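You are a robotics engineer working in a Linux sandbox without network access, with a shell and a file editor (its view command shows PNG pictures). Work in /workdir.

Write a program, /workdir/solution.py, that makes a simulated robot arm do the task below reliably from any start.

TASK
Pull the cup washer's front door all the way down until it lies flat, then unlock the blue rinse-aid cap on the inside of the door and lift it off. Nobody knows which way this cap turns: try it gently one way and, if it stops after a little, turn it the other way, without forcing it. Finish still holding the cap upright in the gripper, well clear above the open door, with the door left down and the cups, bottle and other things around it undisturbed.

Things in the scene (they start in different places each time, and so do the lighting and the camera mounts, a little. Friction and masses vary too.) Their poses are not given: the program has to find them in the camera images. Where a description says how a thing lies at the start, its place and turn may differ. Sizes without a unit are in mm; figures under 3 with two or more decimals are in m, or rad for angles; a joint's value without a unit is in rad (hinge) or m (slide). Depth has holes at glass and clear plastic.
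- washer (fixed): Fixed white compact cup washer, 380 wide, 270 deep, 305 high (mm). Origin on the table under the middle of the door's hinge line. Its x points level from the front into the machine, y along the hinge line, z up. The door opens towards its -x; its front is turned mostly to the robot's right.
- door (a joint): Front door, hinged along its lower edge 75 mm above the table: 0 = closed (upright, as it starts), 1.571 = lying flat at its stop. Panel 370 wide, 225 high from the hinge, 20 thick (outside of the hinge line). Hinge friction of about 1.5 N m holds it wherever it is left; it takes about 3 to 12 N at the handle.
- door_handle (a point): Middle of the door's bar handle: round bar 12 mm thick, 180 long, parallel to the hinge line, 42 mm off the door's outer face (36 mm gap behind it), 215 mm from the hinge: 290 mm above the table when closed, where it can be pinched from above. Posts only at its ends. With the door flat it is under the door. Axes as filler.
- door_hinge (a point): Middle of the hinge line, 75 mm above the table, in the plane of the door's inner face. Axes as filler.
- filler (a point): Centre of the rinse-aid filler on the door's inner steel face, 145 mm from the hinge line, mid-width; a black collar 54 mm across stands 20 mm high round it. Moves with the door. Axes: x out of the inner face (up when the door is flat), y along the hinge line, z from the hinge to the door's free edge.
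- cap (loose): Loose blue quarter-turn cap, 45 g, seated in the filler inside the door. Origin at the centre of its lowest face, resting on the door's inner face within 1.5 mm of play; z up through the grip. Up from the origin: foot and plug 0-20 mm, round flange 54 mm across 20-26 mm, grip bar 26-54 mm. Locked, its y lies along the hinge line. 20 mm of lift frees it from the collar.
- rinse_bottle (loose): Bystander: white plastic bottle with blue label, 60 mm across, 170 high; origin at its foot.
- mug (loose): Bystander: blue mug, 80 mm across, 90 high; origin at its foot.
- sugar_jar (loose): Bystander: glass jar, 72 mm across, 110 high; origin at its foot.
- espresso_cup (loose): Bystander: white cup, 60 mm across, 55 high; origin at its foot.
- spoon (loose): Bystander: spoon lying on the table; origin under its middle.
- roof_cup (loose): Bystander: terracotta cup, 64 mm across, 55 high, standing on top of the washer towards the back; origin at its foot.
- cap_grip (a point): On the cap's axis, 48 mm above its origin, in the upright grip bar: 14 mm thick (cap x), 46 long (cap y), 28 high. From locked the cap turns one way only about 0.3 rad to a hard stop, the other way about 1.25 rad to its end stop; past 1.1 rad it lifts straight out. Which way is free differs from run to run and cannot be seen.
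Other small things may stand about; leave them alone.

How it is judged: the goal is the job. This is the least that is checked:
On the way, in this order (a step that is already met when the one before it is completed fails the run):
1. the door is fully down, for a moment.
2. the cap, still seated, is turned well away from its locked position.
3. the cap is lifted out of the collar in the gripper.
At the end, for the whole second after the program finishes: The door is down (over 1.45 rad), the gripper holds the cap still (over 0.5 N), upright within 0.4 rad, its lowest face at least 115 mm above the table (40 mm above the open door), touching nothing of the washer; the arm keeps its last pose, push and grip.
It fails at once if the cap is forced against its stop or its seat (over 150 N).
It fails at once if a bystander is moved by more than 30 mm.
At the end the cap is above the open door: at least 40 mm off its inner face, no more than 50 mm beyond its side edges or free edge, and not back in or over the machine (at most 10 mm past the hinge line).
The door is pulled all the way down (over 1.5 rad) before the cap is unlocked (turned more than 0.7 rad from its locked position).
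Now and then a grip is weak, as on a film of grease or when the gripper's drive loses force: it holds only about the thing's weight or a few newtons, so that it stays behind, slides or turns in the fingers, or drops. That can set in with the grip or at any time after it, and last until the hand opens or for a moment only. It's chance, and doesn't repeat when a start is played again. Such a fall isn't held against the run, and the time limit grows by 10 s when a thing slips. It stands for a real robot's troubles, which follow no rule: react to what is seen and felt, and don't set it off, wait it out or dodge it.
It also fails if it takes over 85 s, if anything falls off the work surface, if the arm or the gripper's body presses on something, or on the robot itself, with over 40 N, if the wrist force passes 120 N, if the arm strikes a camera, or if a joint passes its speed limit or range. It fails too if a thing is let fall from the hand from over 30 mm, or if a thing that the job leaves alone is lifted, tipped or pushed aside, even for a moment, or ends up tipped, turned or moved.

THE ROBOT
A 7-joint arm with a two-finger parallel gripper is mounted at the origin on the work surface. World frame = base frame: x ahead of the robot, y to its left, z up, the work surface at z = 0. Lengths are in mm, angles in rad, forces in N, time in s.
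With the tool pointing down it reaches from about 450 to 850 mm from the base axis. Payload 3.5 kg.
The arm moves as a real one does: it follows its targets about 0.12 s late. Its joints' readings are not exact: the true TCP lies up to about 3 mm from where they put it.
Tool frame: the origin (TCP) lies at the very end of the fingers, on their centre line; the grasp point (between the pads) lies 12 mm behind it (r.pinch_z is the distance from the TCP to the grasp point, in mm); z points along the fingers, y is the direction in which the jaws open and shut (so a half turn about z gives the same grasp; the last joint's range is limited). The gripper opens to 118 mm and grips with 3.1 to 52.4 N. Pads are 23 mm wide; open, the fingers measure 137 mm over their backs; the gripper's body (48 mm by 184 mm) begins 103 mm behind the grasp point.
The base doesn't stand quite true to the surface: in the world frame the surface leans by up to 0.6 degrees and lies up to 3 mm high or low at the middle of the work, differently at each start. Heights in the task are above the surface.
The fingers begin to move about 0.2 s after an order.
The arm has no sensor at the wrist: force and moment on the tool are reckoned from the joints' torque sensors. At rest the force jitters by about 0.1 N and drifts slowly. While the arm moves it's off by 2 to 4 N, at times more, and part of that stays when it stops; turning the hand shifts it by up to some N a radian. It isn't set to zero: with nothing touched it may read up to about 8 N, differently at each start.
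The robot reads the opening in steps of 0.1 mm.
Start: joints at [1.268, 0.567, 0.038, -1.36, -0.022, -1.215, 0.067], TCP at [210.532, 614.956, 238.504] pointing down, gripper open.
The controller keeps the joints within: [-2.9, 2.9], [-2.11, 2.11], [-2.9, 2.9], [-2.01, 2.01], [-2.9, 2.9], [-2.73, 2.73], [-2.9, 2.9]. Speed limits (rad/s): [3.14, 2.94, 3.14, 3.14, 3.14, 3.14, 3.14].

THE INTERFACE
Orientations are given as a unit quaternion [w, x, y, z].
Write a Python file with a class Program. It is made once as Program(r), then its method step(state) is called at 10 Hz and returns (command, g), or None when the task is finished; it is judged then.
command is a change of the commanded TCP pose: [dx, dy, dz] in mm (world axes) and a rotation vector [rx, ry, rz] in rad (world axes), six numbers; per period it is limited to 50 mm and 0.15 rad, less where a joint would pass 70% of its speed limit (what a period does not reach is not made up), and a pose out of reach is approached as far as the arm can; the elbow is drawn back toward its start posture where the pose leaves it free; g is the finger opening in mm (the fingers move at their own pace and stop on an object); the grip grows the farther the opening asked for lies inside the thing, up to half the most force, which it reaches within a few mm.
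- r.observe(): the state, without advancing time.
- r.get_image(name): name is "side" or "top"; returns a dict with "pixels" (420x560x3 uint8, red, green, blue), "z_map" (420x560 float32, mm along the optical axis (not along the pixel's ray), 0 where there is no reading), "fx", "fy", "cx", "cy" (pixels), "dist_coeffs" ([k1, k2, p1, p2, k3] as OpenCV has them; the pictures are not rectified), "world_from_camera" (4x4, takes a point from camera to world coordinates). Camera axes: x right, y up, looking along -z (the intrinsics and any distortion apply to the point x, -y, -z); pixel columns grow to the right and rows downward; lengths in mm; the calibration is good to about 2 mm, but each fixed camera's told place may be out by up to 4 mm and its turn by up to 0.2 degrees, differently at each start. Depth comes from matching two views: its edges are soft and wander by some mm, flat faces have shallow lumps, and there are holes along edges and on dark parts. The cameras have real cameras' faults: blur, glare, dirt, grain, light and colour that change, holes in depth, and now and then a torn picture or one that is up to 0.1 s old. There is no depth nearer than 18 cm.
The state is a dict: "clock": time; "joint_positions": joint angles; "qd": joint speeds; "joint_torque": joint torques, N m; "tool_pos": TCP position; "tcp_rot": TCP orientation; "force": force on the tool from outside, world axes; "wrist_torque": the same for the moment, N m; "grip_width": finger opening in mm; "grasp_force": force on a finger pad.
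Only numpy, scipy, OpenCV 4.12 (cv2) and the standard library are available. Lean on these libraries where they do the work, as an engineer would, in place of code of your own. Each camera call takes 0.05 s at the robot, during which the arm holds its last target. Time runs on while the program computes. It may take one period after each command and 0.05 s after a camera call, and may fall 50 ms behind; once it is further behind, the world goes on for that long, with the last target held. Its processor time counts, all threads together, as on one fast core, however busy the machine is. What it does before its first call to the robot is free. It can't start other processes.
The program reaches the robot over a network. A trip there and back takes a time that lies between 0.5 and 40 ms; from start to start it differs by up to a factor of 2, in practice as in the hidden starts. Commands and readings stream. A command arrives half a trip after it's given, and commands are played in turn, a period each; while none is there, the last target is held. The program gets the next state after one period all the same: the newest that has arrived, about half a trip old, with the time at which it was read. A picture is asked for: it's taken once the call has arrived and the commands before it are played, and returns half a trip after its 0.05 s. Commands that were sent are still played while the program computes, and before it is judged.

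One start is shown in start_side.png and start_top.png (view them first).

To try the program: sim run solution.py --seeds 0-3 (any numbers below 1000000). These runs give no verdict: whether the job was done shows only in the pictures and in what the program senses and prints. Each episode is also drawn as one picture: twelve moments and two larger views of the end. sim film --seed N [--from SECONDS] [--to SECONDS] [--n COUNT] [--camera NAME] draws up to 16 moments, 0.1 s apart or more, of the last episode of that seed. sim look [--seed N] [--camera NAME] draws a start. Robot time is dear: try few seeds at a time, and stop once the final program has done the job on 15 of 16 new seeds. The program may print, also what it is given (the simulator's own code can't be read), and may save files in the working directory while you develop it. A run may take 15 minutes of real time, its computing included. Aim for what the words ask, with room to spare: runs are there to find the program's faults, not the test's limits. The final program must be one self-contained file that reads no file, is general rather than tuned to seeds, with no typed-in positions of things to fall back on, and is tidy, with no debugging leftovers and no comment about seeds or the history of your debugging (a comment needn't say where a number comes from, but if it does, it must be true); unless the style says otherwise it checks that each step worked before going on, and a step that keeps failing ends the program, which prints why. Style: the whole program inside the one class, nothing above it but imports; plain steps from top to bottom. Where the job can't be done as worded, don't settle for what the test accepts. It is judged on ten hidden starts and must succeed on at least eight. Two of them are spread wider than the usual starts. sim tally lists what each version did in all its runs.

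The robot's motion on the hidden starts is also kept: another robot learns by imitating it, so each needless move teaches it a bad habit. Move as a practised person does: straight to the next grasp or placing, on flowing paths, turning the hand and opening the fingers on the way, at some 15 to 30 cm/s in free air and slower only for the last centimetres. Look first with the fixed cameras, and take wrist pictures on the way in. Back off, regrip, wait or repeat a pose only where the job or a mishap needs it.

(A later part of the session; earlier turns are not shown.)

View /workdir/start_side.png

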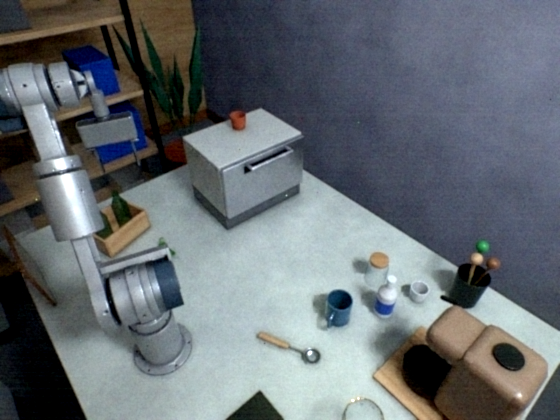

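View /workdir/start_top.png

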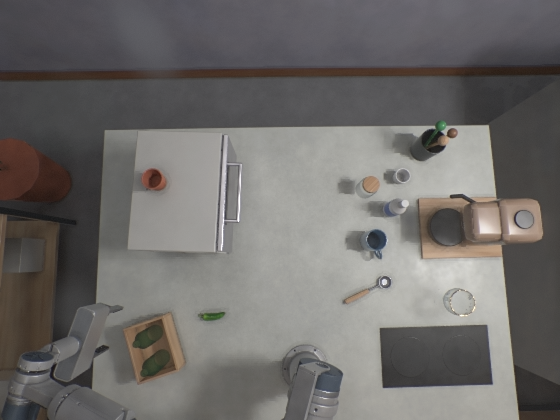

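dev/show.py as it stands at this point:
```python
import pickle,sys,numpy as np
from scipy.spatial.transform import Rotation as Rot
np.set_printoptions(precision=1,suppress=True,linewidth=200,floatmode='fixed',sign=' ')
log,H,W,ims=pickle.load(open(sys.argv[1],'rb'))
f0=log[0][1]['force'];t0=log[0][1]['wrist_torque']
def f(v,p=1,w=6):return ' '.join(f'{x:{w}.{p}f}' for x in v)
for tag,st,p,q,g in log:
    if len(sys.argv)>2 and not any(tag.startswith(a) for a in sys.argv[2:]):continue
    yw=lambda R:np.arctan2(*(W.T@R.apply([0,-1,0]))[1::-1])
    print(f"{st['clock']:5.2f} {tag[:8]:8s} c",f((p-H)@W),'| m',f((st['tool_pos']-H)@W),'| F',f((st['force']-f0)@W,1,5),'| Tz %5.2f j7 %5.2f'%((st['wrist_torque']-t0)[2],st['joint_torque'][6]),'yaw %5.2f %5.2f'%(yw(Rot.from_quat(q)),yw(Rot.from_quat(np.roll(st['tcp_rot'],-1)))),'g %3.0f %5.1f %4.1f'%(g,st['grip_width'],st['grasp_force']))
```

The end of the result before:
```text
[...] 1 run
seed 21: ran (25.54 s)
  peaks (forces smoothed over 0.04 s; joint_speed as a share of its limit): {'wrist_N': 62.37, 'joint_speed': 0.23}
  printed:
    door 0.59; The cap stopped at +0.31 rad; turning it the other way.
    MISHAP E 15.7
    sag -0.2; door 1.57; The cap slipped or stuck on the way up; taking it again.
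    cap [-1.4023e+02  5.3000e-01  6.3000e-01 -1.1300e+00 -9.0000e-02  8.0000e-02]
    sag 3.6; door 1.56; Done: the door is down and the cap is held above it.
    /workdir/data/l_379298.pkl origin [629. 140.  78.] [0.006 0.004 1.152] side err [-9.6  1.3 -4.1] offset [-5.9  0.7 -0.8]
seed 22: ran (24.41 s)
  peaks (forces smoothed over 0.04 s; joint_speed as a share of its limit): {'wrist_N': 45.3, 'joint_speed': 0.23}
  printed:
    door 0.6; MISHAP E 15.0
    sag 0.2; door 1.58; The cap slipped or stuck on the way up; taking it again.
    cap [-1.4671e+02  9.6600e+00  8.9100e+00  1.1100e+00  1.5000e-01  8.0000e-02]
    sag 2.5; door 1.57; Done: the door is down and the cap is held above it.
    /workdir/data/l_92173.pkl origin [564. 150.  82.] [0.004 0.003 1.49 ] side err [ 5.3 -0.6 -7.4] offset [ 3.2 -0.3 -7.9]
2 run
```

```bash
cd /workdir; for f in 195678 234194 397850; do echo; python3 dev/show.py data/l_$f.pkl lift give look take| cut -c1-150 | awk '{if(/lift/)s=1; if(s&&n++<42)print}'; done; python3 dev/show.py data/l_383130.pkl pull pinch press | cut -c1-150 | sed -n '45,90p'
```

```text

14.40 lift_.gl c -144.7   -0.3   36.8 | m -144.5    0.1   35.0 | F  -0.8   0.9   9.7 | Tz  0.34 j7  0.14 yaw  1.24  1.21 g   0  13.9 26.2
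14.50 lift_.gl c -144.7   -0.3   39.5 | m -144.4    0.3   35.0 | F  -0.2   2.8   9.5 | Tz  0.20 j7  0.09 yaw  1.24  1.23 g   0  13.9 26.2
14.60 lift_.gl c -144.7   -0.2   43.9 | m -144.4    0.4   35.1 | F   1.1   2.6  -2.3 | Tz  0.19 j7  0.09 yaw  1.24  1.23 g   0  13.9 26.2
14.70 lift_.gl c -144.7   -0.2   50.0 | m -145.1    0.7   36.7 | F   2.3   2.6  -3.4 | Tz  0.20 j7  0.43 yaw  1.24  1.24 g   0  13.9 26.2
14.80 lift_.gl c -144.7   -0.2   57.8 | m -146.8    1.4   40.1 | F  -0.5   0.2  -2.4 | Tz  0.25 j7  0.93 yaw  1.24  1.24 g   0  13.9 26.2
14.90 lift_.gl c -144.6   -0.2   67.8 | m -146.1    2.0   45.8 | F  -1.3  -0.2  -1.4 | Tz  0.40 j7  1.04 yaw  1.24  1.24 g   0  13.9 26.2
15.00 lift_.gl c -144.6   -0.2   79.8 | m -145.3    0.8   54.0 | F  -0.1   1.6   1.1 | Tz  0.08 j7  0.77 yaw  1.24  1.24 g   0  13.9 26.2
15.10 lift_.gl c -144.6   -0.2   91.2 | m -145.1    0.2   63.8 | F  -1.0   0.2   1.2 | Tz  0.31 j7  1.06 yaw  1.24  1.24 g   0  13.9 26.2
15.20 give_.gl c -144.6   -0.2   73.2 | m -144.7   -0.0   75.4 | F   0.1  -1.0  -1.1 | Tz  0.21 j7  0.92 yaw  1.24  1.24 g   0  15.0  0.0
15.30 give_.gl c -144.6   -0.2   68.7 | m -144.0   -0.5   86.7 | F   0.1  -1.2   1.7 | Tz  0.21 j7  0.91 yaw  1.24  1.24 g   0  15.0  0.0
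15.40 give_.gl c -144.6   -0.2   63.1 | m -142.4   -2.3   85.6 | F  -0.3  -0.8   0.1 | Tz  0.28 j7  0.11 yaw  1.24  1.24 g   0   7.2  0.0
15.50 give_.gl c -144.6   -0.2   57.7 | m -141.7   -1.8   76.0 | F  -0.7  -0.1   0.7 | Tz  0.28 j7  0.08 yaw  1.24  1.25 g   0   0.9  0.0
15.60 give_.gl c -144.6   -0.2   54.2 | m -142.5   -0.4   68.0 | F   0.9   0.0   1.5 | Tz  0.01 j7 -0.19 yaw  1.24  1.24 g   0   0.5  0.0
15.70 give_.gl c -144.6   -0.2   51.2 | m -142.8    0.1   61.6 | F   1.2   0.3   2.2 | Tz -0.06 j7 -0.25 yaw  1.24  1.24 g   0   0.5  0.0
15.80 give_.gl c -144.6   -0.2   48.2 | m -142.9    0.5   56.7 | F   0.7   0.2   1.3 | Tz  0.02 j7 -0.14 yaw  1.24  1.24 g   0   0.5  0.0
15.90 give_.ho c -144.6   -0.2   54.6 | m -143.1   -0.4   54.6 | F   4.5   6.8  63.7 | Tz  0.02 j7 -0.14 yaw  1.24  1.24 g  38   0.5 31.0
16.00 give_.ho c -144.6   -0.2   54.6 | m -143.2   -0.5   54.4 | F   7.6  13.3  90.1 | Tz  0.08 j7 -0.11 yaw  1.24  1.24 g  38   0.5 44.2
16.10 give_.ho c -144.6   -0.2   54.6 | m -143.4   -0.9   54.6 | F   9.6  13.2  63.9 | Tz  0.04 j7  0.29 yaw  1.24  1.24 g  38   0.5 31.0
16.20 give_.ho c -144.6   -0.2   54.6 | m -144.0   -1.6   54.7 | F   4.0  -9.3  27.8 | Tz -0.09 j7  0.66 yaw  1.24  1.24 g  38   8.2 12.8
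16.30 look_.gl c -144.6   -0.2   57.6 | m -145.7   -5.6   55.5 | F  -2.9  -9.5  28.0 | Tz -0.00 j7  0.65 yaw  1.24  1.24 g  44  29.0 14.7
16.40 look_.gl c -144.6   -0.2   65.1 | m -145.7   -6.7   56.1 | F  -4.0 -14.8  38.1 | Tz  0.08 j7  0.88 yaw  1.24  1.23 g  44  36.7 17.6
16.50 look_.gl c -144.6   -0.2   77.1 | m -146.0   -6.9   56.4 | F  -1.7 -10.9  22.1 | Tz  0.09 j7  0.83 yaw  1.24  1.23 g  44  37.7 10.1
16.60 look_.gl c -144.6   -0.2   92.1 | m -148.0   -0.0   58.3 | F  -0.5  -0.9  -0.9 | Tz  0.39 j7  1.10 yaw  1.24  1.23 g  44  42.1  0.0
16.70 look_.gl c -144.6   -0.2  107.1 | m -148.0    1.4   68.1 | F   0.5  -1.8  -1.3 | Tz  0.18 j7  0.90 yaw  1.24  1.23 g  44  43.7  0.0
16.80 look_.gl c -147.8   -3.2  120.1 | m -146.5    0.4   83.3 | F   0.5  -0.9  -0.2 | Tz  0.13 j7  0.82 yaw  1.24  1.23 g  44  44.0  0.0
16.90 look_.gl c -156.1  -11.3  129.8 | m -146.1    0.3   98.5 | F  -0.3  -0.3  -0.5 | Tz  0.28 j7  0.99 yaw  1.24  1.24 g  44  44.0  0.0
17.00 look_.gl c -169.8  -24.5  136.3 | m -147.6   -1.5  112.4 | F   0.7   0.1   1.3 | Tz  0.03 j7  0.60 yaw  1.24  1.24 g  44  44.0  0.0
17.10 look_.gl c -187.2  -41.3  140.3 | m -151.7   -6.1  123.9 | F   1.6  -0.8   2.3 | Tz  0.12 j7 -0.14 yaw  1.24  1.24 g  44  44.0  0.0
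17.20 look_.gl c -205.0  -58.4  144.1 | m -162.1  -17.3  132.7 | F   1.9   0.1   0.8 | Tz -0.04 j7 -0.30 yaw  1.24  1.24 g  44  44.0  0.0
17.30 look_.gl c -222.7  -75.6  147.9 | m -177.6  -32.5  138.2 | F   1.3   1.6  -0.7 | Tz -0.11 j7 -0.36 yaw  1.24  1.24 g  44  44.0  0.0
17.40 look_.gl c -240.5  -92.7  151.8 | m -195.4  -49.8  143.7 | F  -0.2  -0.3  -0.6 | Tz  0.22 j7 -0.07 yaw  1.24  1.24 g  44  44.0  0.0
17.50 look_.gl c -258.3 -109.9  155.6 | m -213.7  -67.5  148.6 | F  -0.1  -0.4  -0.1 | Tz  0.24 j7 -0.06 yaw  1.24  1.24 g  44  44.0  0.0
17.60 look_.gl c -276.1 -127.1  159.4 | m -232.9  -85.2  152.7 | F   0.8  -0.0  -0.0 | Tz  0.08 j7 -0.13 yaw  1.24  1.24 g  44  44.0  0.0
17.70 look_.gl c -293.8 -144.2  163.2 | m -253.4 -103.0  157.1 | F   0.3  -0.8  -0.3 | Tz  0.08 j7 -0.19 yaw  1.24  1.24 g  44  44.0  0.0
17.80 look_.gl c -310.1 -160.0  166.7 | m -271.9 -120.1  161.1 | F   0.1  -0.2   1.2 | Tz  0.15 j7 -0.06 yaw  1.24  1.24 g  44  44.0  0.0
17.90 look_.gl c -322.2 -171.5  169.3 | m -289.2 -137.0  164.9 | F   0.4  -0.6  -0.1 | Tz  0.13 j7 -0.13 yaw  1.24  1.24 g  44  44.0  0.0
18.00 look_.gl c -328.8 -178.0  170.7 | m -305.4 -152.9  168.4 | F   0.2  -1.5   0.6 | Tz  0.13 j7 -0.03 yaw  1.24  1.23 g  44  44.0  0.0
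18.10 look_.gl c -330.9 -180.0  171.2 | m -318.9 -166.0  171.1 | F  -1.2  -0.4   1.6 | Tz  0.27 j7  0.09 yaw  1.24  1.23 g  44  44.0  0.0
18.20 look_.ho c -330.9 -180.0  171.2 | m -328.4 -174.6  172.9 | F  -0.3  -0.4  -0.0 | Tz  0.11 j7 -0.03 yaw  1.24  1.23 g  44  44.0  0.0
18.30 look_.ho c -330.9 -180.0  171.2 | m -332.0 -178.6  173.4 | F  -0.1  -0.3   0.6 | Tz  0.10 j7 -0.02 yaw  1.24  1.23 g  44  44.0  0.0
18.40 take_.gl c -329.1 -178.3  170.5 | m -331.6 -179.7  172.3 | F  -0.3  -0.6   0.7 | Tz  0.26 j7  0.99 yaw  1.24  1.24 g  44  44.0  0.0
18.58 take_.gl c -324.7 -174.0  169.0 | m -330.1 -180.5  170.7 | F  -0.5  -1.0   1.0 | Tz  0.30 j7  1.01 yaw  1.23  1.24 g  44  44.0  0.0

13.88 lift_.gl c -148.8   -0.5   37.5 | m -149.1   -0.6   35.5 | F   0.2  -3.3   3.6 | Tz -0.02 j7 -0.28 yaw  1.24  1.21 g   0  13.9 26.2
13.98 lift_.gl c -148.8   -0.5   40.2 | m -149.1   -0.9   35.7 | F   0.2  -2.9  -2.1 | Tz -0.06 j7 -0.34 yaw  1.24  1.23 g   0  13.9 26.2
14.08 lift_.gl c -148.8   -0.5   44.6 | m -148.8   -1.2   36.6 | F  -2.9  -2.1  -3.7 | Tz -0.02 j7 -0.30 yaw  1.24  1.24 g   0  13.9 26.2
14.18 lift_.gl c -148.9   -0.5   50.7 | m -148.9   -1.0   38.8 | F   0.9  -3.7  -3.3 | Tz -0.04 j7 -0.03 yaw  1.24  1.24 g   0  13.9 26.2
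14.28 lift_.gl c -148.9   -0.6   58.5 | m -150.4    0.1   42.1 | F   2.7  -1.6  -0.4 | Tz  0.07 j7  0.61 yaw  1.24  1.24 g   0  13.9 26.1
14.38 lift_.gl c -148.9   -0.6   68.6 | m -150.4    1.1   47.6 | F   3.1  -1.8  -1.1 | Tz  0.09 j7  0.68 yaw  1.24  1.24 g   0  13.9 26.2
14.48 lift_.gl c -148.9   -0.6   80.6 | m -149.6    1.8   55.1 | F   1.7   0.1  -3.2 | Tz  0.09 j7  0.68 yaw  1.24  1.24 g   0  13.9 26.2
14.58 lift_.gl c -148.9   -0.6   91.9 | m -149.5    0.9   65.0 | F   0.1  -1.4  -3.0 | Tz  0.23 j7  0.87 yaw  1.24  1.24 g   0  13.9 26.2
14.68 lift_.gl c -148.9   -0.6   99.8 | m -149.2    0.1   76.9 | F   0.2   0.3  -2.4 | Tz  0.12 j7  0.73 yaw  1.24  1.24 g   0  13.9 26.2
14.78 lift_.gl c -148.9   -0.6  103.8 | m -148.7   -0.2   88.8 | F   0.2  -0.2  -2.2 | Tz  0.16 j7  0.71 yaw  1.24  1.24 g   0  13.9 26.2
14.88 lift_.gl c -148.9   -0.6  104.7 | m -148.3   -0.4   98.1 | F   2.7  -0.0  -2.3 | Tz  0.01 j7  0.55 yaw  1.24  1.24 g   0  13.9 26.2
14.98 lift_.ho c -148.9   -0.6  104.7 | m -148.3   -0.4  103.3 | F   2.6   0.3  -2.9 | Tz  0.01 j7  0.58 yaw  1.24  1.24 g   0  13.9 26.2
15.08 lift_.ho c -148.9   -0.6  104.7 | m -148.5   -0.4  105.0 | F   2.8  -0.9  -3.4 | Tz  0.05 j7  0.57 yaw  1.24  1.24 g   0  13.9 26.2
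15.18 lift_.ho c -148.9   -0.6  104.7 | m -148.6   -0.4  105.2 | F   2.6  -1.1  -3.9 | Tz  0.08 j7  0.64 yaw  1.24  1.24 g   0  13.9 26.2
15.51 give_.gl c -148.9   -0.6  103.1 | m -148.6   -0.5  105.3 | F   2.6  -1.4  -3.0 | Tz  0.09 j7  0.64 yaw  1.24  1.24 g   0  15.0  0.0
15.61 give_.gl c -148.9   -0.6   97.6 | m -148.6   -0.5  105.4 | F   2.6  -1.3  -3.0 | Tz  0.10 j7  0.60 yaw  1.24  1.24 g   0  15.0  0.0
15.71 give_.gl c -148.9   -0.6   88.8 | m -148.6   -0.5  105.3 | F   2.5  -1.2  -2.9 | Tz  0.10 j7  0.15 yaw  1.24  1.24 g   0   6.1  0.0
15.81 give_.gl c -148.9   -0.6   77.9 | m -146.7   -2.5  104.4 | F   1.6  -0.9  -1.2 | Tz  0.14 j7 -0.09 yaw  1.24  1.24 g   0   0.8  0.0
15.91 give_.gl c -148.9   -0.6   68.5 | m -145.6   -2.4   96.5 | F   2.8  -0.7  -1.4 | Tz  0.07 j7 -0.23 yaw  1.24  1.24 g   0   0.5  0.0
16.01 give_.gl c -148.9   -0.6   61.5 | m -146.5   -0.7   84.3 | F   2.7  -0.4  -4.6 | Tz  0.05 j7 -0.28 yaw  1.24  1.24 g   0   0.5  0.0
16.11 give_.gl c -148.9   -0.6   56.9 | m -146.7    0.6   72.9 | F   2.7   0.2  -1.6 | Tz  0.04 j7 -0.25 yaw  1.24  1.25 g   0   0.5  0.0
16.21 give_.gl c -148.9   -0.6   53.9 | m -147.4    0.6   64.6 | F   1.2   0.4   0.2 | Tz  0.09 j7 -0.16 yaw  1.24  1.24 g   0   0.5  0.0
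16.31 give_.gl c -148.9   -0.6   50.9 | m -148.0    0.1   59.1 | F   0.9   0.3   0.1 | Tz  0.09 j7 -0.13 yaw  1.24  1.24 g   0   0.5  0.0
16.41 give_.gl c -148.9   -0.6   47.9 | m -148.3   -0.4   55.7 | F   2.3   1.2   2.2 | Tz -0.00 j7 -0.27 yaw  1.24  1.24 g   0   0.5  1.6
16.51 give_.ho c -148.9   -0.6   55.1 | m -148.6   -1.0   55.1 | F   3.1  12.7  70.0 | Tz  0.03 j7 -0.26 yaw  1.24  1.24 g  38   0.5 35.2
16.61 give_.ho c -148.9   -0.6   55.1 | m -148.7   -1.2   54.9 | F   6.7  19.2  96.2 | Tz  0.08 j7 -0.20 yaw  1.24  1.24 g  38   0.5 48.4
16.71 give_.ho c -148.9   -0.6   55.1 | m -148.7   -1.3   55.1 | F   6.1  19.2  70.2 | Tz  0.09 j7  0.24 yaw  1.24  1.24 g  38   0.5 35.4
16.81 give_.ho c -148.9   -0.6   55.1 | m -149.4   -2.5   55.2 | F   1.9  -5.1  20.4 | Tz -0.06 j7  0.51 yaw  1.24  1.23 g  38   9.7 10.2
16.91 look_.gl c -148.9   -0.6   58.1 | m -151.5   -6.7   56.4 | F  -5.8 -16.6  52.2 | Tz -0.01 j7  0.63 yaw  1.24  1.23 g  44  30.4 24.5
17.01 look_.gl c -148.9   -0.6   65.6 | m -151.7   -7.9   57.0 | F  -7.2 -13.5  57.4 | Tz  0.04 j7  0.74 yaw  1.24  1.23 g  44  37.0 26.6
17.11 look_.gl c -148.9   -0.6   77.6 | m -151.6   -7.4   57.6 | F  -0.9  -8.1  31.2 | Tz  0.01 j7  0.57 yaw  1.24  1.23 g  44  37.7 14.6
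17.21 look_.gl c -148.9   -0.6   92.6 | m -153.1   -2.9   60.1 | F   2.3   0.7  -1.9 | Tz -0.00 j7  0.54 yaw  1.24  1.23 g  44  42.5  0.0
17.31 look_.gl c -148.9   -0.6  107.6 | m -153.4    0.0   68.9 | F   1.4   0.3  -3.1 | Tz  0.07 j7  0.67 yaw  1.24  1.23 g  44  43.8  0.0
17.41 look_.gl c -152.0   -3.6  120.6 | m -151.7   -0.6   84.0 | F   1.9   1.9  -1.4 | Tz -0.04 j7  0.52 yaw  1.24  1.23 g  44  44.0  0.0
17.51 look_.gl c -160.3  -11.7  130.4 | m -151.4   -0.7   99.2 | F   1.9   0.4  -3.0 | Tz  0.06 j7  0.66 yaw  1.24  1.23 g  44  44.0  0.0
17.61 look_.gl c -173.9  -24.9  136.8 | m -153.0   -2.5  112.9 | F   0.9  -1.5  -3.2 | Tz  0.21 j7  0.25 yaw  1.24  1.24 g  44  44.0  0.0
17.71 look_.gl c -191.2  -41.8  140.9 | m -157.7   -7.2  124.4 | F   2.0   0.2  -2.0 | Tz  0.13 j7 -0.23 yaw  1.24  1.24 g  44  44.0  0.0
17.81 look_.gl c -208.9  -59.0  144.7 | m -168.3  -18.8  133.2 | F   1.3   0.4  -1.2 | Tz  0.12 j7 -0.26 yaw  1.24  1.24 g  44  44.0  0.0
17.91 look_.gl c -226.6  -76.2  148.6 | m -184.1  -34.3  138.4 | F   2.5   0.2  -1.4 | Tz  0.04 j7 -0.32 yaw  1.24  1.24 g  44  44.0  0.0
18.01 look_.gl c -244.4  -93.5  152.4 | m -201.9  -51.6  142.4 | F   2.1   0.3  -2.8 | Tz  0.02 j7 -0.41 yaw  1.24  1.24 g  44  44.0  0.0
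18.11 look_.gl c -262.1 -110.7  156.2 | m -220.1  -69.3  146.8 | F   2.0  -0.0  -2.8 | Tz  0.05 j7 -0.36 yaw  1.24  1.24 g  44  44.0  0.0
18.21 look_.gl c -279.8 -127.9  160.1 | m -238.2  -87.1  152.1 | F   2.7  -1.2  -1.8 | Tz  0.10 j7 -0.34 yaw  1.24  1.24 g  44  44.0  0.0

14.10 lift_.gl c -138.1   -2.4   29.0 | m -137.6   -2.1   26.9 | F   2.3   2.2   8.0 | Tz  0.16 j7 -0.22 yaw  1.24  1.21 g   0  13.9 26.2
14.20 lift_.gl c -138.1   -2.4   31.8 | m -137.6   -1.8   26.9 | F   2.6   2.8   8.6 | Tz  0.16 j7 -0.18 yaw  1.24  1.23 g   0  13.9 26.2
14.30 lift_.gl c -138.0   -2.4   36.2 | m -137.6   -1.7   27.0 | F   3.3   3.0  -1.9 | Tz  0.22 j7 -0.05 yaw  1.24  1.23 g   0  13.9 26.2
14.40 lift_.gl c -138.0   -2.3   42.2 | m -137.9   -1.1   28.7 | F   3.6  -0.4  -0.4 | Tz  0.33 j7  0.09 yaw  1.24  1.24 g   0  13.9 26.1
14.50 lift_.gl c -138.0   -2.3   50.0 | m -138.1   -0.1   32.5 | F   6.1  -3.0  -1.6 | Tz  0.35 j7  0.82 yaw  1.24  1.24 g   0  13.9 26.1
14.60 lift_.gl c -138.0   -2.3   60.1 | m -138.1   -0.3   38.7 | F   3.5  -0.9  -0.9 | Tz  0.15 j7  0.63 yaw  1.24  1.24 g   0  13.9 26.1
14.70 lift_.gl c -138.0   -2.3   72.2 | m -138.1   -0.7   46.4 | F   2.3  -0.8  -0.4 | Tz  0.26 j7  0.77 yaw  1.24  1.24 g   0  13.9 26.1
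14.80 lift_.gl c -138.0   -2.3   83.4 | m -138.0   -1.2   55.8 | F   2.2   0.1  -0.5 | Tz  0.25 j7  0.75 yaw  1.24  1.24 g   0  13.9 26.1
14.90 lift_.gl c -138.0   -2.3   91.3 | m -138.3   -2.0   67.4 | F   1.4   1.1   0.1 | Tz  0.14 j7  0.69 yaw  1.24  1.24 g   0  13.9 26.1
15.00 lift_.gl c -138.0   -2.3   95.2 | m -138.2   -2.4   79.4 | F   1.5  -1.8   1.0 | Tz  0.32 j7  0.83 yaw  1.24  1.24 g   0  13.9 26.1
15.10 lift_.gl c -138.0   -2.3   96.1 | m -137.8   -2.6   89.0 | F   0.8  -1.3   1.0 | Tz  0.22 j7  0.77 yaw  1.24  1.24 g   0  13.9 26.1
15.20 give_.gl c -138.0   -2.3   92.3 | m -137.6   -2.6   94.5 | F   0.5  -1.9   1.9 | Tz  0.24 j7  0.78 yaw  1.24  1.24 g   0  14.7  0.0
15.30 give_.gl c -138.0   -2.3   86.8 | m -137.5   -2.5   96.4 | F   0.3  -0.8   1.8 | Tz  0.15 j7  0.67 yaw  1.24  1.24 g   0  14.9  0.0
15.40 give_.gl c -138.0   -2.3   78.0 | m -137.6   -2.5   96.4 | F   0.3  -0.7   1.7 | Tz  0.16 j7  0.15 yaw  1.24  1.24 g   0   7.2  0.0
15.50 give_.gl c -138.0   -2.3   67.4 | m -137.1   -5.5   94.3 | F   1.0  -0.6   3.0 | Tz  0.16 j7 -0.17 yaw  1.24  1.24 g   0   0.9  0.0
15.60 give_.gl c -138.0   -2.3   58.5 | m -136.8   -5.2   85.7 | F   1.5   1.5   2.1 | Tz  0.09 j7 -0.19 yaw  1.24  1.24 g   0   0.5  0.0
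15.70 give_.gl c -138.0   -2.3   52.0 | m -137.1   -3.7   74.1 | F   1.7  -1.1   2.7 | Tz  0.28 j7 -0.05 yaw  1.24  1.24 g   0   0.5  0.0
15.80 give_.gl c -138.0   -2.3   47.8 | m -137.7   -3.0   63.4 | F   2.1  -2.0   1.8 | Tz  0.39 j7  0.12 yaw  1.24  1.24 g   0   0.5  0.0
15.90 give_.gl c -138.0   -2.3   44.8 | m -138.2   -2.7   55.5 | F   0.6  -0.2   2.5 | Tz  0.13 j7 -0.20 yaw  1.24  1.24 g   0   0.5  0.0
16.00 give_.gl c -138.0   -2.3   41.8 | m -138.2   -2.6   50.3 | F   0.6  -1.5   2.2 | Tz  0.22 j7 -0.08 yaw  1.24  1.24 g   0   0.5  0.0
16.10 give_.ho c -138.0   -2.3   47.2 | m -138.0   -2.7   47.2 | F   1.6   1.0  33.4 | Tz  0.30 j7  0.02 yaw  1.24  1.24 g  38   0.5 15.3
16.20 give_.ho c -138.0   -2.3   47.2 | m -138.3   -3.3   46.9 | F   5.1   3.5  63.0 | Tz  0.38 j7  0.05 yaw  1.24  1.24 g  38   0.5 30.8
16.30 give_.ho c -138.0   -2.3   47.2 | m -138.3   -3.1   47.0 | F   5.0   1.2  47.1 | Tz  0.36 j7  0.19 yaw  1.24  1.24 g  38   0.5 23.0
16.40 give_.ho c -138.0   -2.3   47.2 | m -138.3   -3.9   47.1 | F  -1.5 -14.2  29.9 | Tz  0.39 j7  0.30 yaw  1.24  1.24 g  38   8.2 14.2
16.50 look_.gl c -138.0   -2.3   50.2 | m -139.0   -8.6   48.6 | F  -6.2 -19.1  50.5 | Tz  0.20 j7  0.19 yaw  1.24  1.24 g  44  28.9 22.6
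16.60 look_.gl c -138.0   -2.3   57.7 | m -139.0  -10.1   49.4 | F  -7.9 -16.9  54.1 | Tz  0.19 j7  0.11 yaw  1.24  1.24 g  44  36.7 23.6
16.70 look_.gl c -138.0   -2.3   69.7 | m -138.9   -9.5   50.1 | F  -4.0 -12.1  32.5 | Tz  0.20 j7  0.71 yaw  1.24  1.24 g  44  37.7 13.9
16.80 look_.gl c -138.0   -2.3   84.7 | m -138.6   -3.6   52.5 | F   2.0  -1.9   1.6 | Tz  0.22 j7  0.74 yaw  1.24  1.24 g  44  42.1  0.1
16.90 look_.gl c -138.0   -2.3   99.7 | m -138.6    2.0   59.7 | F   0.2   0.4  -1.4 | Tz  0.12 j7  0.60 yaw  1.24  1.24 g  44  43.7  0.0
17.00 look_.gl c -142.0   -4.4  112.7 | m -138.2    0.7   74.0 | F   2.0  -1.6   0.2 | Tz  0.35 j7  0.84 yaw  1.24  1.24 g  44  44.0  0.0
17.10 look_.gl c -152.5   -9.9  122.7 | m -138.0    0.2   89.3 | F   1.8  -1.4   0.2 | Tz  0.31 j7  0.84 yaw  1.24  1.24 g  44  44.0  0.0
17.20 look_.gl c -169.6  -18.8  129.6 | m -139.5   -1.1  103.3 | F   1.4   0.7   1.3 | Tz  0.15 j7  0.09 yaw  1.24  1.24 g  44  44.0  0.0
17.30 look_.gl c -191.1  -30.0  134.4 | m -144.9   -4.6  114.9 | F   0.9  -0.5   1.8 | Tz  0.14 j7 -0.24 yaw  1.24  1.25 g  44  44.0  0.0
17.40 look_.gl c -212.9  -41.4  139.0 | m -158.7  -13.0  124.2 | F   1.7   0.6   0.8 | Tz  0.15 j7 -0.24 yaw  1.24  1.25 g  44  44.0  0.0
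17.50 look_.gl c -234.6  -52.7  143.6 | m -178.3  -23.6  131.1 | F   1.6   1.0  -0.6 | Tz  0.13 j7 -0.27 yaw  1.24  1.25 g  44  44.0  0.0
17.60 look_.gl c -256.4  -64.1  148.3 | m -200.6  -35.3  137.7 | F   2.7  -0.9   0.9 | Tz  0.36 j7 -0.03 yaw  1.24  1.25 g  44  44.0  0.0
17.70 look_.gl c -278.2  -75.4  152.9 | m -223.2  -46.9  142.7 | F   2.4  -1.0   0.9 | Tz  0.34 j7 -0.10 yaw  1.24  1.25 g  44  44.0  0.0
17.80 look_.gl c -298.7  -86.1  157.2 | m -245.5  -58.3  147.2 | F   1.5   0.2   0.9 | Tz  0.17 j7 -0.28 yaw  1.24  1.25 g  44  44.0  0.0
17.90 look_.gl c -314.2  -94.2  160.5 | m -268.9  -69.5  152.1 | F   1.0  -0.8   1.6 | Tz  0.20 j7 -0.21 yaw  1.24  1.24 g  44  44.0  0.0
18.00 look_.gl c -323.2  -98.9  162.4 | m -292.0  -80.1  156.8 | F   1.5  -0.9   0.6 | Tz  0.32 j7 -0.02 yaw  1.24  1.24 g  44  44.0  0.0
18.10 look_.gl c -326.2 -100.5  163.1 | m -309.6  -89.0  160.4 | F   0.4  -0.0   0.2 | Tz  0.15 j7 -0.19 yaw  1.24  1.24 g  44  44.0  0.0
18.20 look_.ho c -326.2 -100.5  163.1 | m -320.9  -95.1  162.6 | F   0.3  -0.4   1.5 | Tz  0.19 j7 -0.10 yaw  1.24  1.23 g  44  44.0  0.0
 4.54 pull_.gl c -100.0  -26.9  187.4 | m  -68.3  -27.0  198.6 | F   9.2  -5.0  -1.0 | Tz  0.78 j7  0.71 yaw -0.00  0.00 g   0  11.5 26.2
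 4.64 pull_.gl c -113.3  -26.9  180.5 | m  -77.5  -27.0  195.7 | F   6.4  -1.8   5.8 | Tz  0.55 j7  0.43 yaw -0.00  0.00 g   0  11.5 26.2
 4.74 pull_.gl c -126.0  -26.9  172.7 | m  -90.7  -27.0  190.9 | F   5.2  -1.5   6.1 | Tz  0.69 j7  0.69 yaw -0.00  0.00 g   0  11.5 26.2
 4.84 pull_.gl c -138.2  -26.9  164.1 | m -104.8  -27.0  184.6 | F   4.1  -1.6   8.4 | Tz  0.81 j7  0.76 yaw -0.00  0.00 g   0  11.5 26.2
 4.94 pull_.gl c -149.8  -26.9  154.6 | m -118.6  -27.0  177.3 | F   3.3  -0.9   7.4 | Tz  0.72 j7  0.70 yaw -0.00 -0.00 g   0  11.5 26.2
 5.04 pull_.gl c -160.8  -26.9  144.4 | m -131.2  -27.0  169.5 | F   6.5  -0.3   2.9 | Tz  0.51 j7  0.41 yaw -0.00  0.00 g   0  11.5 26.2
 5.14 pull_.ho c -143.4  -27.6  162.1 | m -143.4  -27.6  162.1 | F   3.4  -2.3   4.1 | Tz  0.63 j7  0.53 yaw -0.00  0.00 g  25  21.0  1.9
 5.24 pull_.ho c -143.4  -27.6  162.1 | m -154.8  -27.8  153.5 | F  -0.7  -4.1   0.5 | Tz  0.69 j7  0.76 yaw -0.00 -0.00 g  25  28.9  1.6
 5.34 pull_.ho c -143.4  -27.6  162.1 | m -152.8  -25.8  154.2 | F  -1.5  -1.8  -0.1 | Tz  0.71 j7  1.58 yaw -0.00 -0.01 g  25  29.8  0.0
 5.44 pull_.ho c -143.4  -27.6  162.1 | m -146.8  -27.0  158.1 | F  -0.5  -3.0   1.1 | Tz  0.75 j7  1.54 yaw -0.00 -0.00 g  25  26.1  0.0
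 5.54 pull_.ho c -143.4  -27.6  162.1 | m -145.0  -27.1  159.9 | F  -1.8  -2.3   0.1 | Tz  0.67 j7  1.52 yaw -0.00 -0.00 g  25  25.0  0.0
 5.64 pull_.gl c -143.5  -27.0  160.9 | m -143.4  -27.1  161.1 | F  -1.9  -3.1   1.2 | Tz  0.85 j7  1.67 yaw -0.00  0.00 g  31  24.9  0.0
 5.89 pull_.gl c -143.7  -27.0  160.7 | m -141.3  -26.9  162.3 | F   0.1  -2.5   1.1 | Tz  0.65 j7  1.51 yaw -0.00  0.00 g  31  24.9  0.0
 5.99 pull_.gl c -143.9  -26.9  160.4 | m -142.0  -27.3  162.5 | F   0.1  -3.0   1.7 | Tz  0.73 j7  1.56 yaw -0.00  0.00 g  31  24.9  0.0
 6.09 pull_.gl c -144.1  -26.9  160.2 | m -142.4  -27.8  162.8 | F   0.5  -2.4   1.5 | Tz  0.59 j7  1.42 yaw -0.00  0.00 g  31  29.6  0.0
 6.19 pinch.ho c -144.1  -26.9  160.2 | m -142.8  -28.2  163.1 | F   1.0  -2.1   1.7 | Tz  0.53 j7  1.33 yaw -0.00  0.00 g   0  31.1  0.0
 6.29 pinch.ho c -144.1  -26.9  160.2 | m -143.2  -28.1  162.6 | F   1.0  -2.0   2.1 | Tz  0.52 j7  1.30 yaw -0.00  0.00 g   0  31.3  0.0
 6.39 pinch.ho c -144.1  -26.9  160.2 | m -143.6  -27.5  161.8 | F   0.7  -2.3   1.7 | Tz  0.59 j7  1.37 yaw -0.00  0.00 g   0  31.3  0.0
 6.49 pinch.ho c -144.1  -26.9  160.2 | m -143.7  -27.3  161.5 | F   0.5  -2.8   1.6 | Tz  0.67 j7  1.45 yaw -0.00 -0.00 g   0  21.9  0.0
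 6.59 pull_.gl c -146.4  -26.9  158.2 | m -146.6  -27.3  161.6 | F  -2.6  -1.0   3.1 | Tz  0.53 j7  1.33 yaw -0.00 -0.00 g   0  11.5 26.2
 6.69 pull_.gl c -151.9  -26.9  153.2 | m -146.5  -27.3  161.6 | F  -3.2  -2.3   5.9 | Tz  0.56 j7  1.36 yaw -0.00 -0.00 g   0  11.5 26.2
 6.79 pull_.gl c -160.5  -26.9  144.8 | m -147.2  -27.3  161.0 | F  -2.5   0.5  12.5 | Tz  0.46 j7  0.38 yaw -0.00 -0.00 g   0  11.5 26.2
 6.89 pull_.gl c -169.4  -26.9  135.7 | m -151.0  -27.4  157.8 | F  -0.2  -0.2   9.1 | Tz  0.70 j7  0.60 yaw -0.00 -0.00 g   0  11.5 26.2
 6.99 pull_.gl c -175.3  -26.9  129.2 | m -156.8  -27.4  152.4 | F   4.3  -0.7   2.6 | Tz  0.72 j7  0.66 yaw -0.00  0.00 g   0  11.5 26.2
 7.09 pull_.gl c -178.1  -26.9  125.9 | m -164.7  -27.4  144.3 | F   5.2  -2.1   4.1 | Tz  0.89 j7  0.82 yaw -0.00  0.00 g   0  11.5 26.2
 7.19 pull_.gl c -178.6  -26.9  125.3 | m -171.5  -27.4  136.6 | F   5.2  -1.0   2.0 | Tz  0.63 j7  0.59 yaw -0.00  0.00 g   0  11.5 26.2
 7.29 pull_.ho c -178.6  -26.9  125.3 | m -175.6  -27.4  132.0 | F   6.2  -1.3   1.1 | Tz  0.60 j7  0.58 yaw -0.00  0.00 g  25  11.5 26.2
 7.39 pull_.ho c -178.6  -26.9  125.3 | m -177.0  -27.4  130.3 | F   5.8  -1.6   1.9 | Tz  0.65 j7  0.59 yaw -0.00  0.00 g  25  11.5 26.2
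 7.49 press.gl c -177.3  -27.4  133.3 | m -177.3  -27.4  129.9 | F   4.3  -1.6   3.5 | Tz  0.71 j7  0.68 yaw -0.00  0.00 g  25  11.5 26.2
 7.74 press.gl c -177.3  -27.4  141.8 | m -178.8  -27.4  127.7 | F  -0.9  -3.4   1.6 | Tz  0.84 j7  1.00 yaw -0.00 -0.00 g  25  24.6  0.0
 7.84 press.gl c -177.3  -27.4  155.4 | m -178.4  -25.3  127.9 | F   0.1  -2.0  -0.3 | Tz  0.61 j7  1.39 yaw -0.00 -0.00 g  25  24.9  0.0
 7.94 press.gl c -176.2  -27.4  171.7 | m -177.5  -24.8  134.7 | F   0.5  -3.0   1.9 | Tz  0.72 j7  1.53 yaw -0.00  0.00 g  25  24.9  0.0
 8.04 press.gl c -171.6  -27.4  185.9 | m -177.0  -26.2  148.6 | F  -0.7  -3.6   2.2 | Tz  0.86 j7  1.72 yaw -0.00  0.00 g   0  24.9  0.0
 8.14 press.gl c -162.4  -27.6  196.3 | m -176.2  -26.8  164.8 | F  -1.8  -3.7   2.2 | Tz  0.96 j7  1.73 yaw -0.00 -0.00 g   0  24.9  0.0
 8.24 press.gl c -148.9  -28.2  201.2 | m -174.4  -27.4  179.9 | F  -0.6  -3.8   1.4 | Tz  0.88 j7  1.65 yaw -0.00 -0.00 g   0  24.9  0.0
 8.34 press.gl c -133.2  -29.4  201.0 | m -168.6  -28.0  191.8 | F  -1.8  -3.5   1.0 | Tz  0.90 j7  1.82 yaw -0.00 -0.01 g   0  15.5  0.0
 8.44 press.gl c -120.3  -31.3  195.6 | m -156.0  -28.8  199.2 | F  -0.2  -2.0   1.4 | Tz  0.53 j7  1.44 yaw -0.00 -0.01 g   0   2.1  0.0
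 8.54 press.gl c -113.0  -33.6  186.1 | m -139.7  -29.7  203.1 | F  -0.1  -2.5   1.5 | Tz  0.71 j7  1.61 yaw -0.00 -0.00 g   0   0.5  0.0
 8.64 press.gl c -113.7  -35.6  174.9 | m -125.1  -29.8  200.5 | F   0.4  -2.2   3.1 | Tz  0.58 j7  1.45 yaw -0.00  0.00 g   0   0.5  0.0
 8.74 press.gl c -121.4  -36.9  163.2 | m -115.2  -32.1  191.9 | F   1.6  -2.1   0.2 | Tz  0.58 j7  1.46 yaw -0.00  0.00 g   0   0.5  0.0
 8.84 press.gl c -132.3  -37.3  152.3 | m -111.6  -37.4  182.0 | F   0.6  -4.8   0.9 | Tz  0.93 j7  1.23 yaw -0.00  0.00 g   0   0.5  0.0
 8.94 press.gl c -144.0  -37.3  141.5 | m -114.9  -37.6  169.3 | F   2.9  -5.1   4.4 | Tz  0.84 j7  0.72 yaw -0.00  0.01 g   0   0.5  0.5
 9.04 press.gl c -154.7  -37.3  129.7 | m -124.2  -38.0  157.9 | F   1.1  -4.4   7.8 | Tz  1.06 j7  1.01 yaw -0.00  0.01 g   0   0.5  2.4
 9.14 press.gl c -164.6  -37.3  117.2 | m -135.0  -38.2  146.9 | F   1.6  -2.7   8.1 | Tz  0.76 j7  0.74 yaw -0.00  0.01 g   0   0.5  2.1
 9.24 press.gl c -173.4  -37.3  103.9 | m -146.0  -38.2  135.5 | F   3.5  -1.0   6.9 | Tz  0.39 j7  0.31 yaw -0.00  0.01 g   0   0.5  2.0
 9.34 press.gl c -181.2  -37.3   90.0 | m -156.4  -38.2  123.0 | F   1.9  -2.8   3.9 | Tz  0.80 j7  0.78 yaw -0.00  0.01 g   0   0.5  1.9
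```

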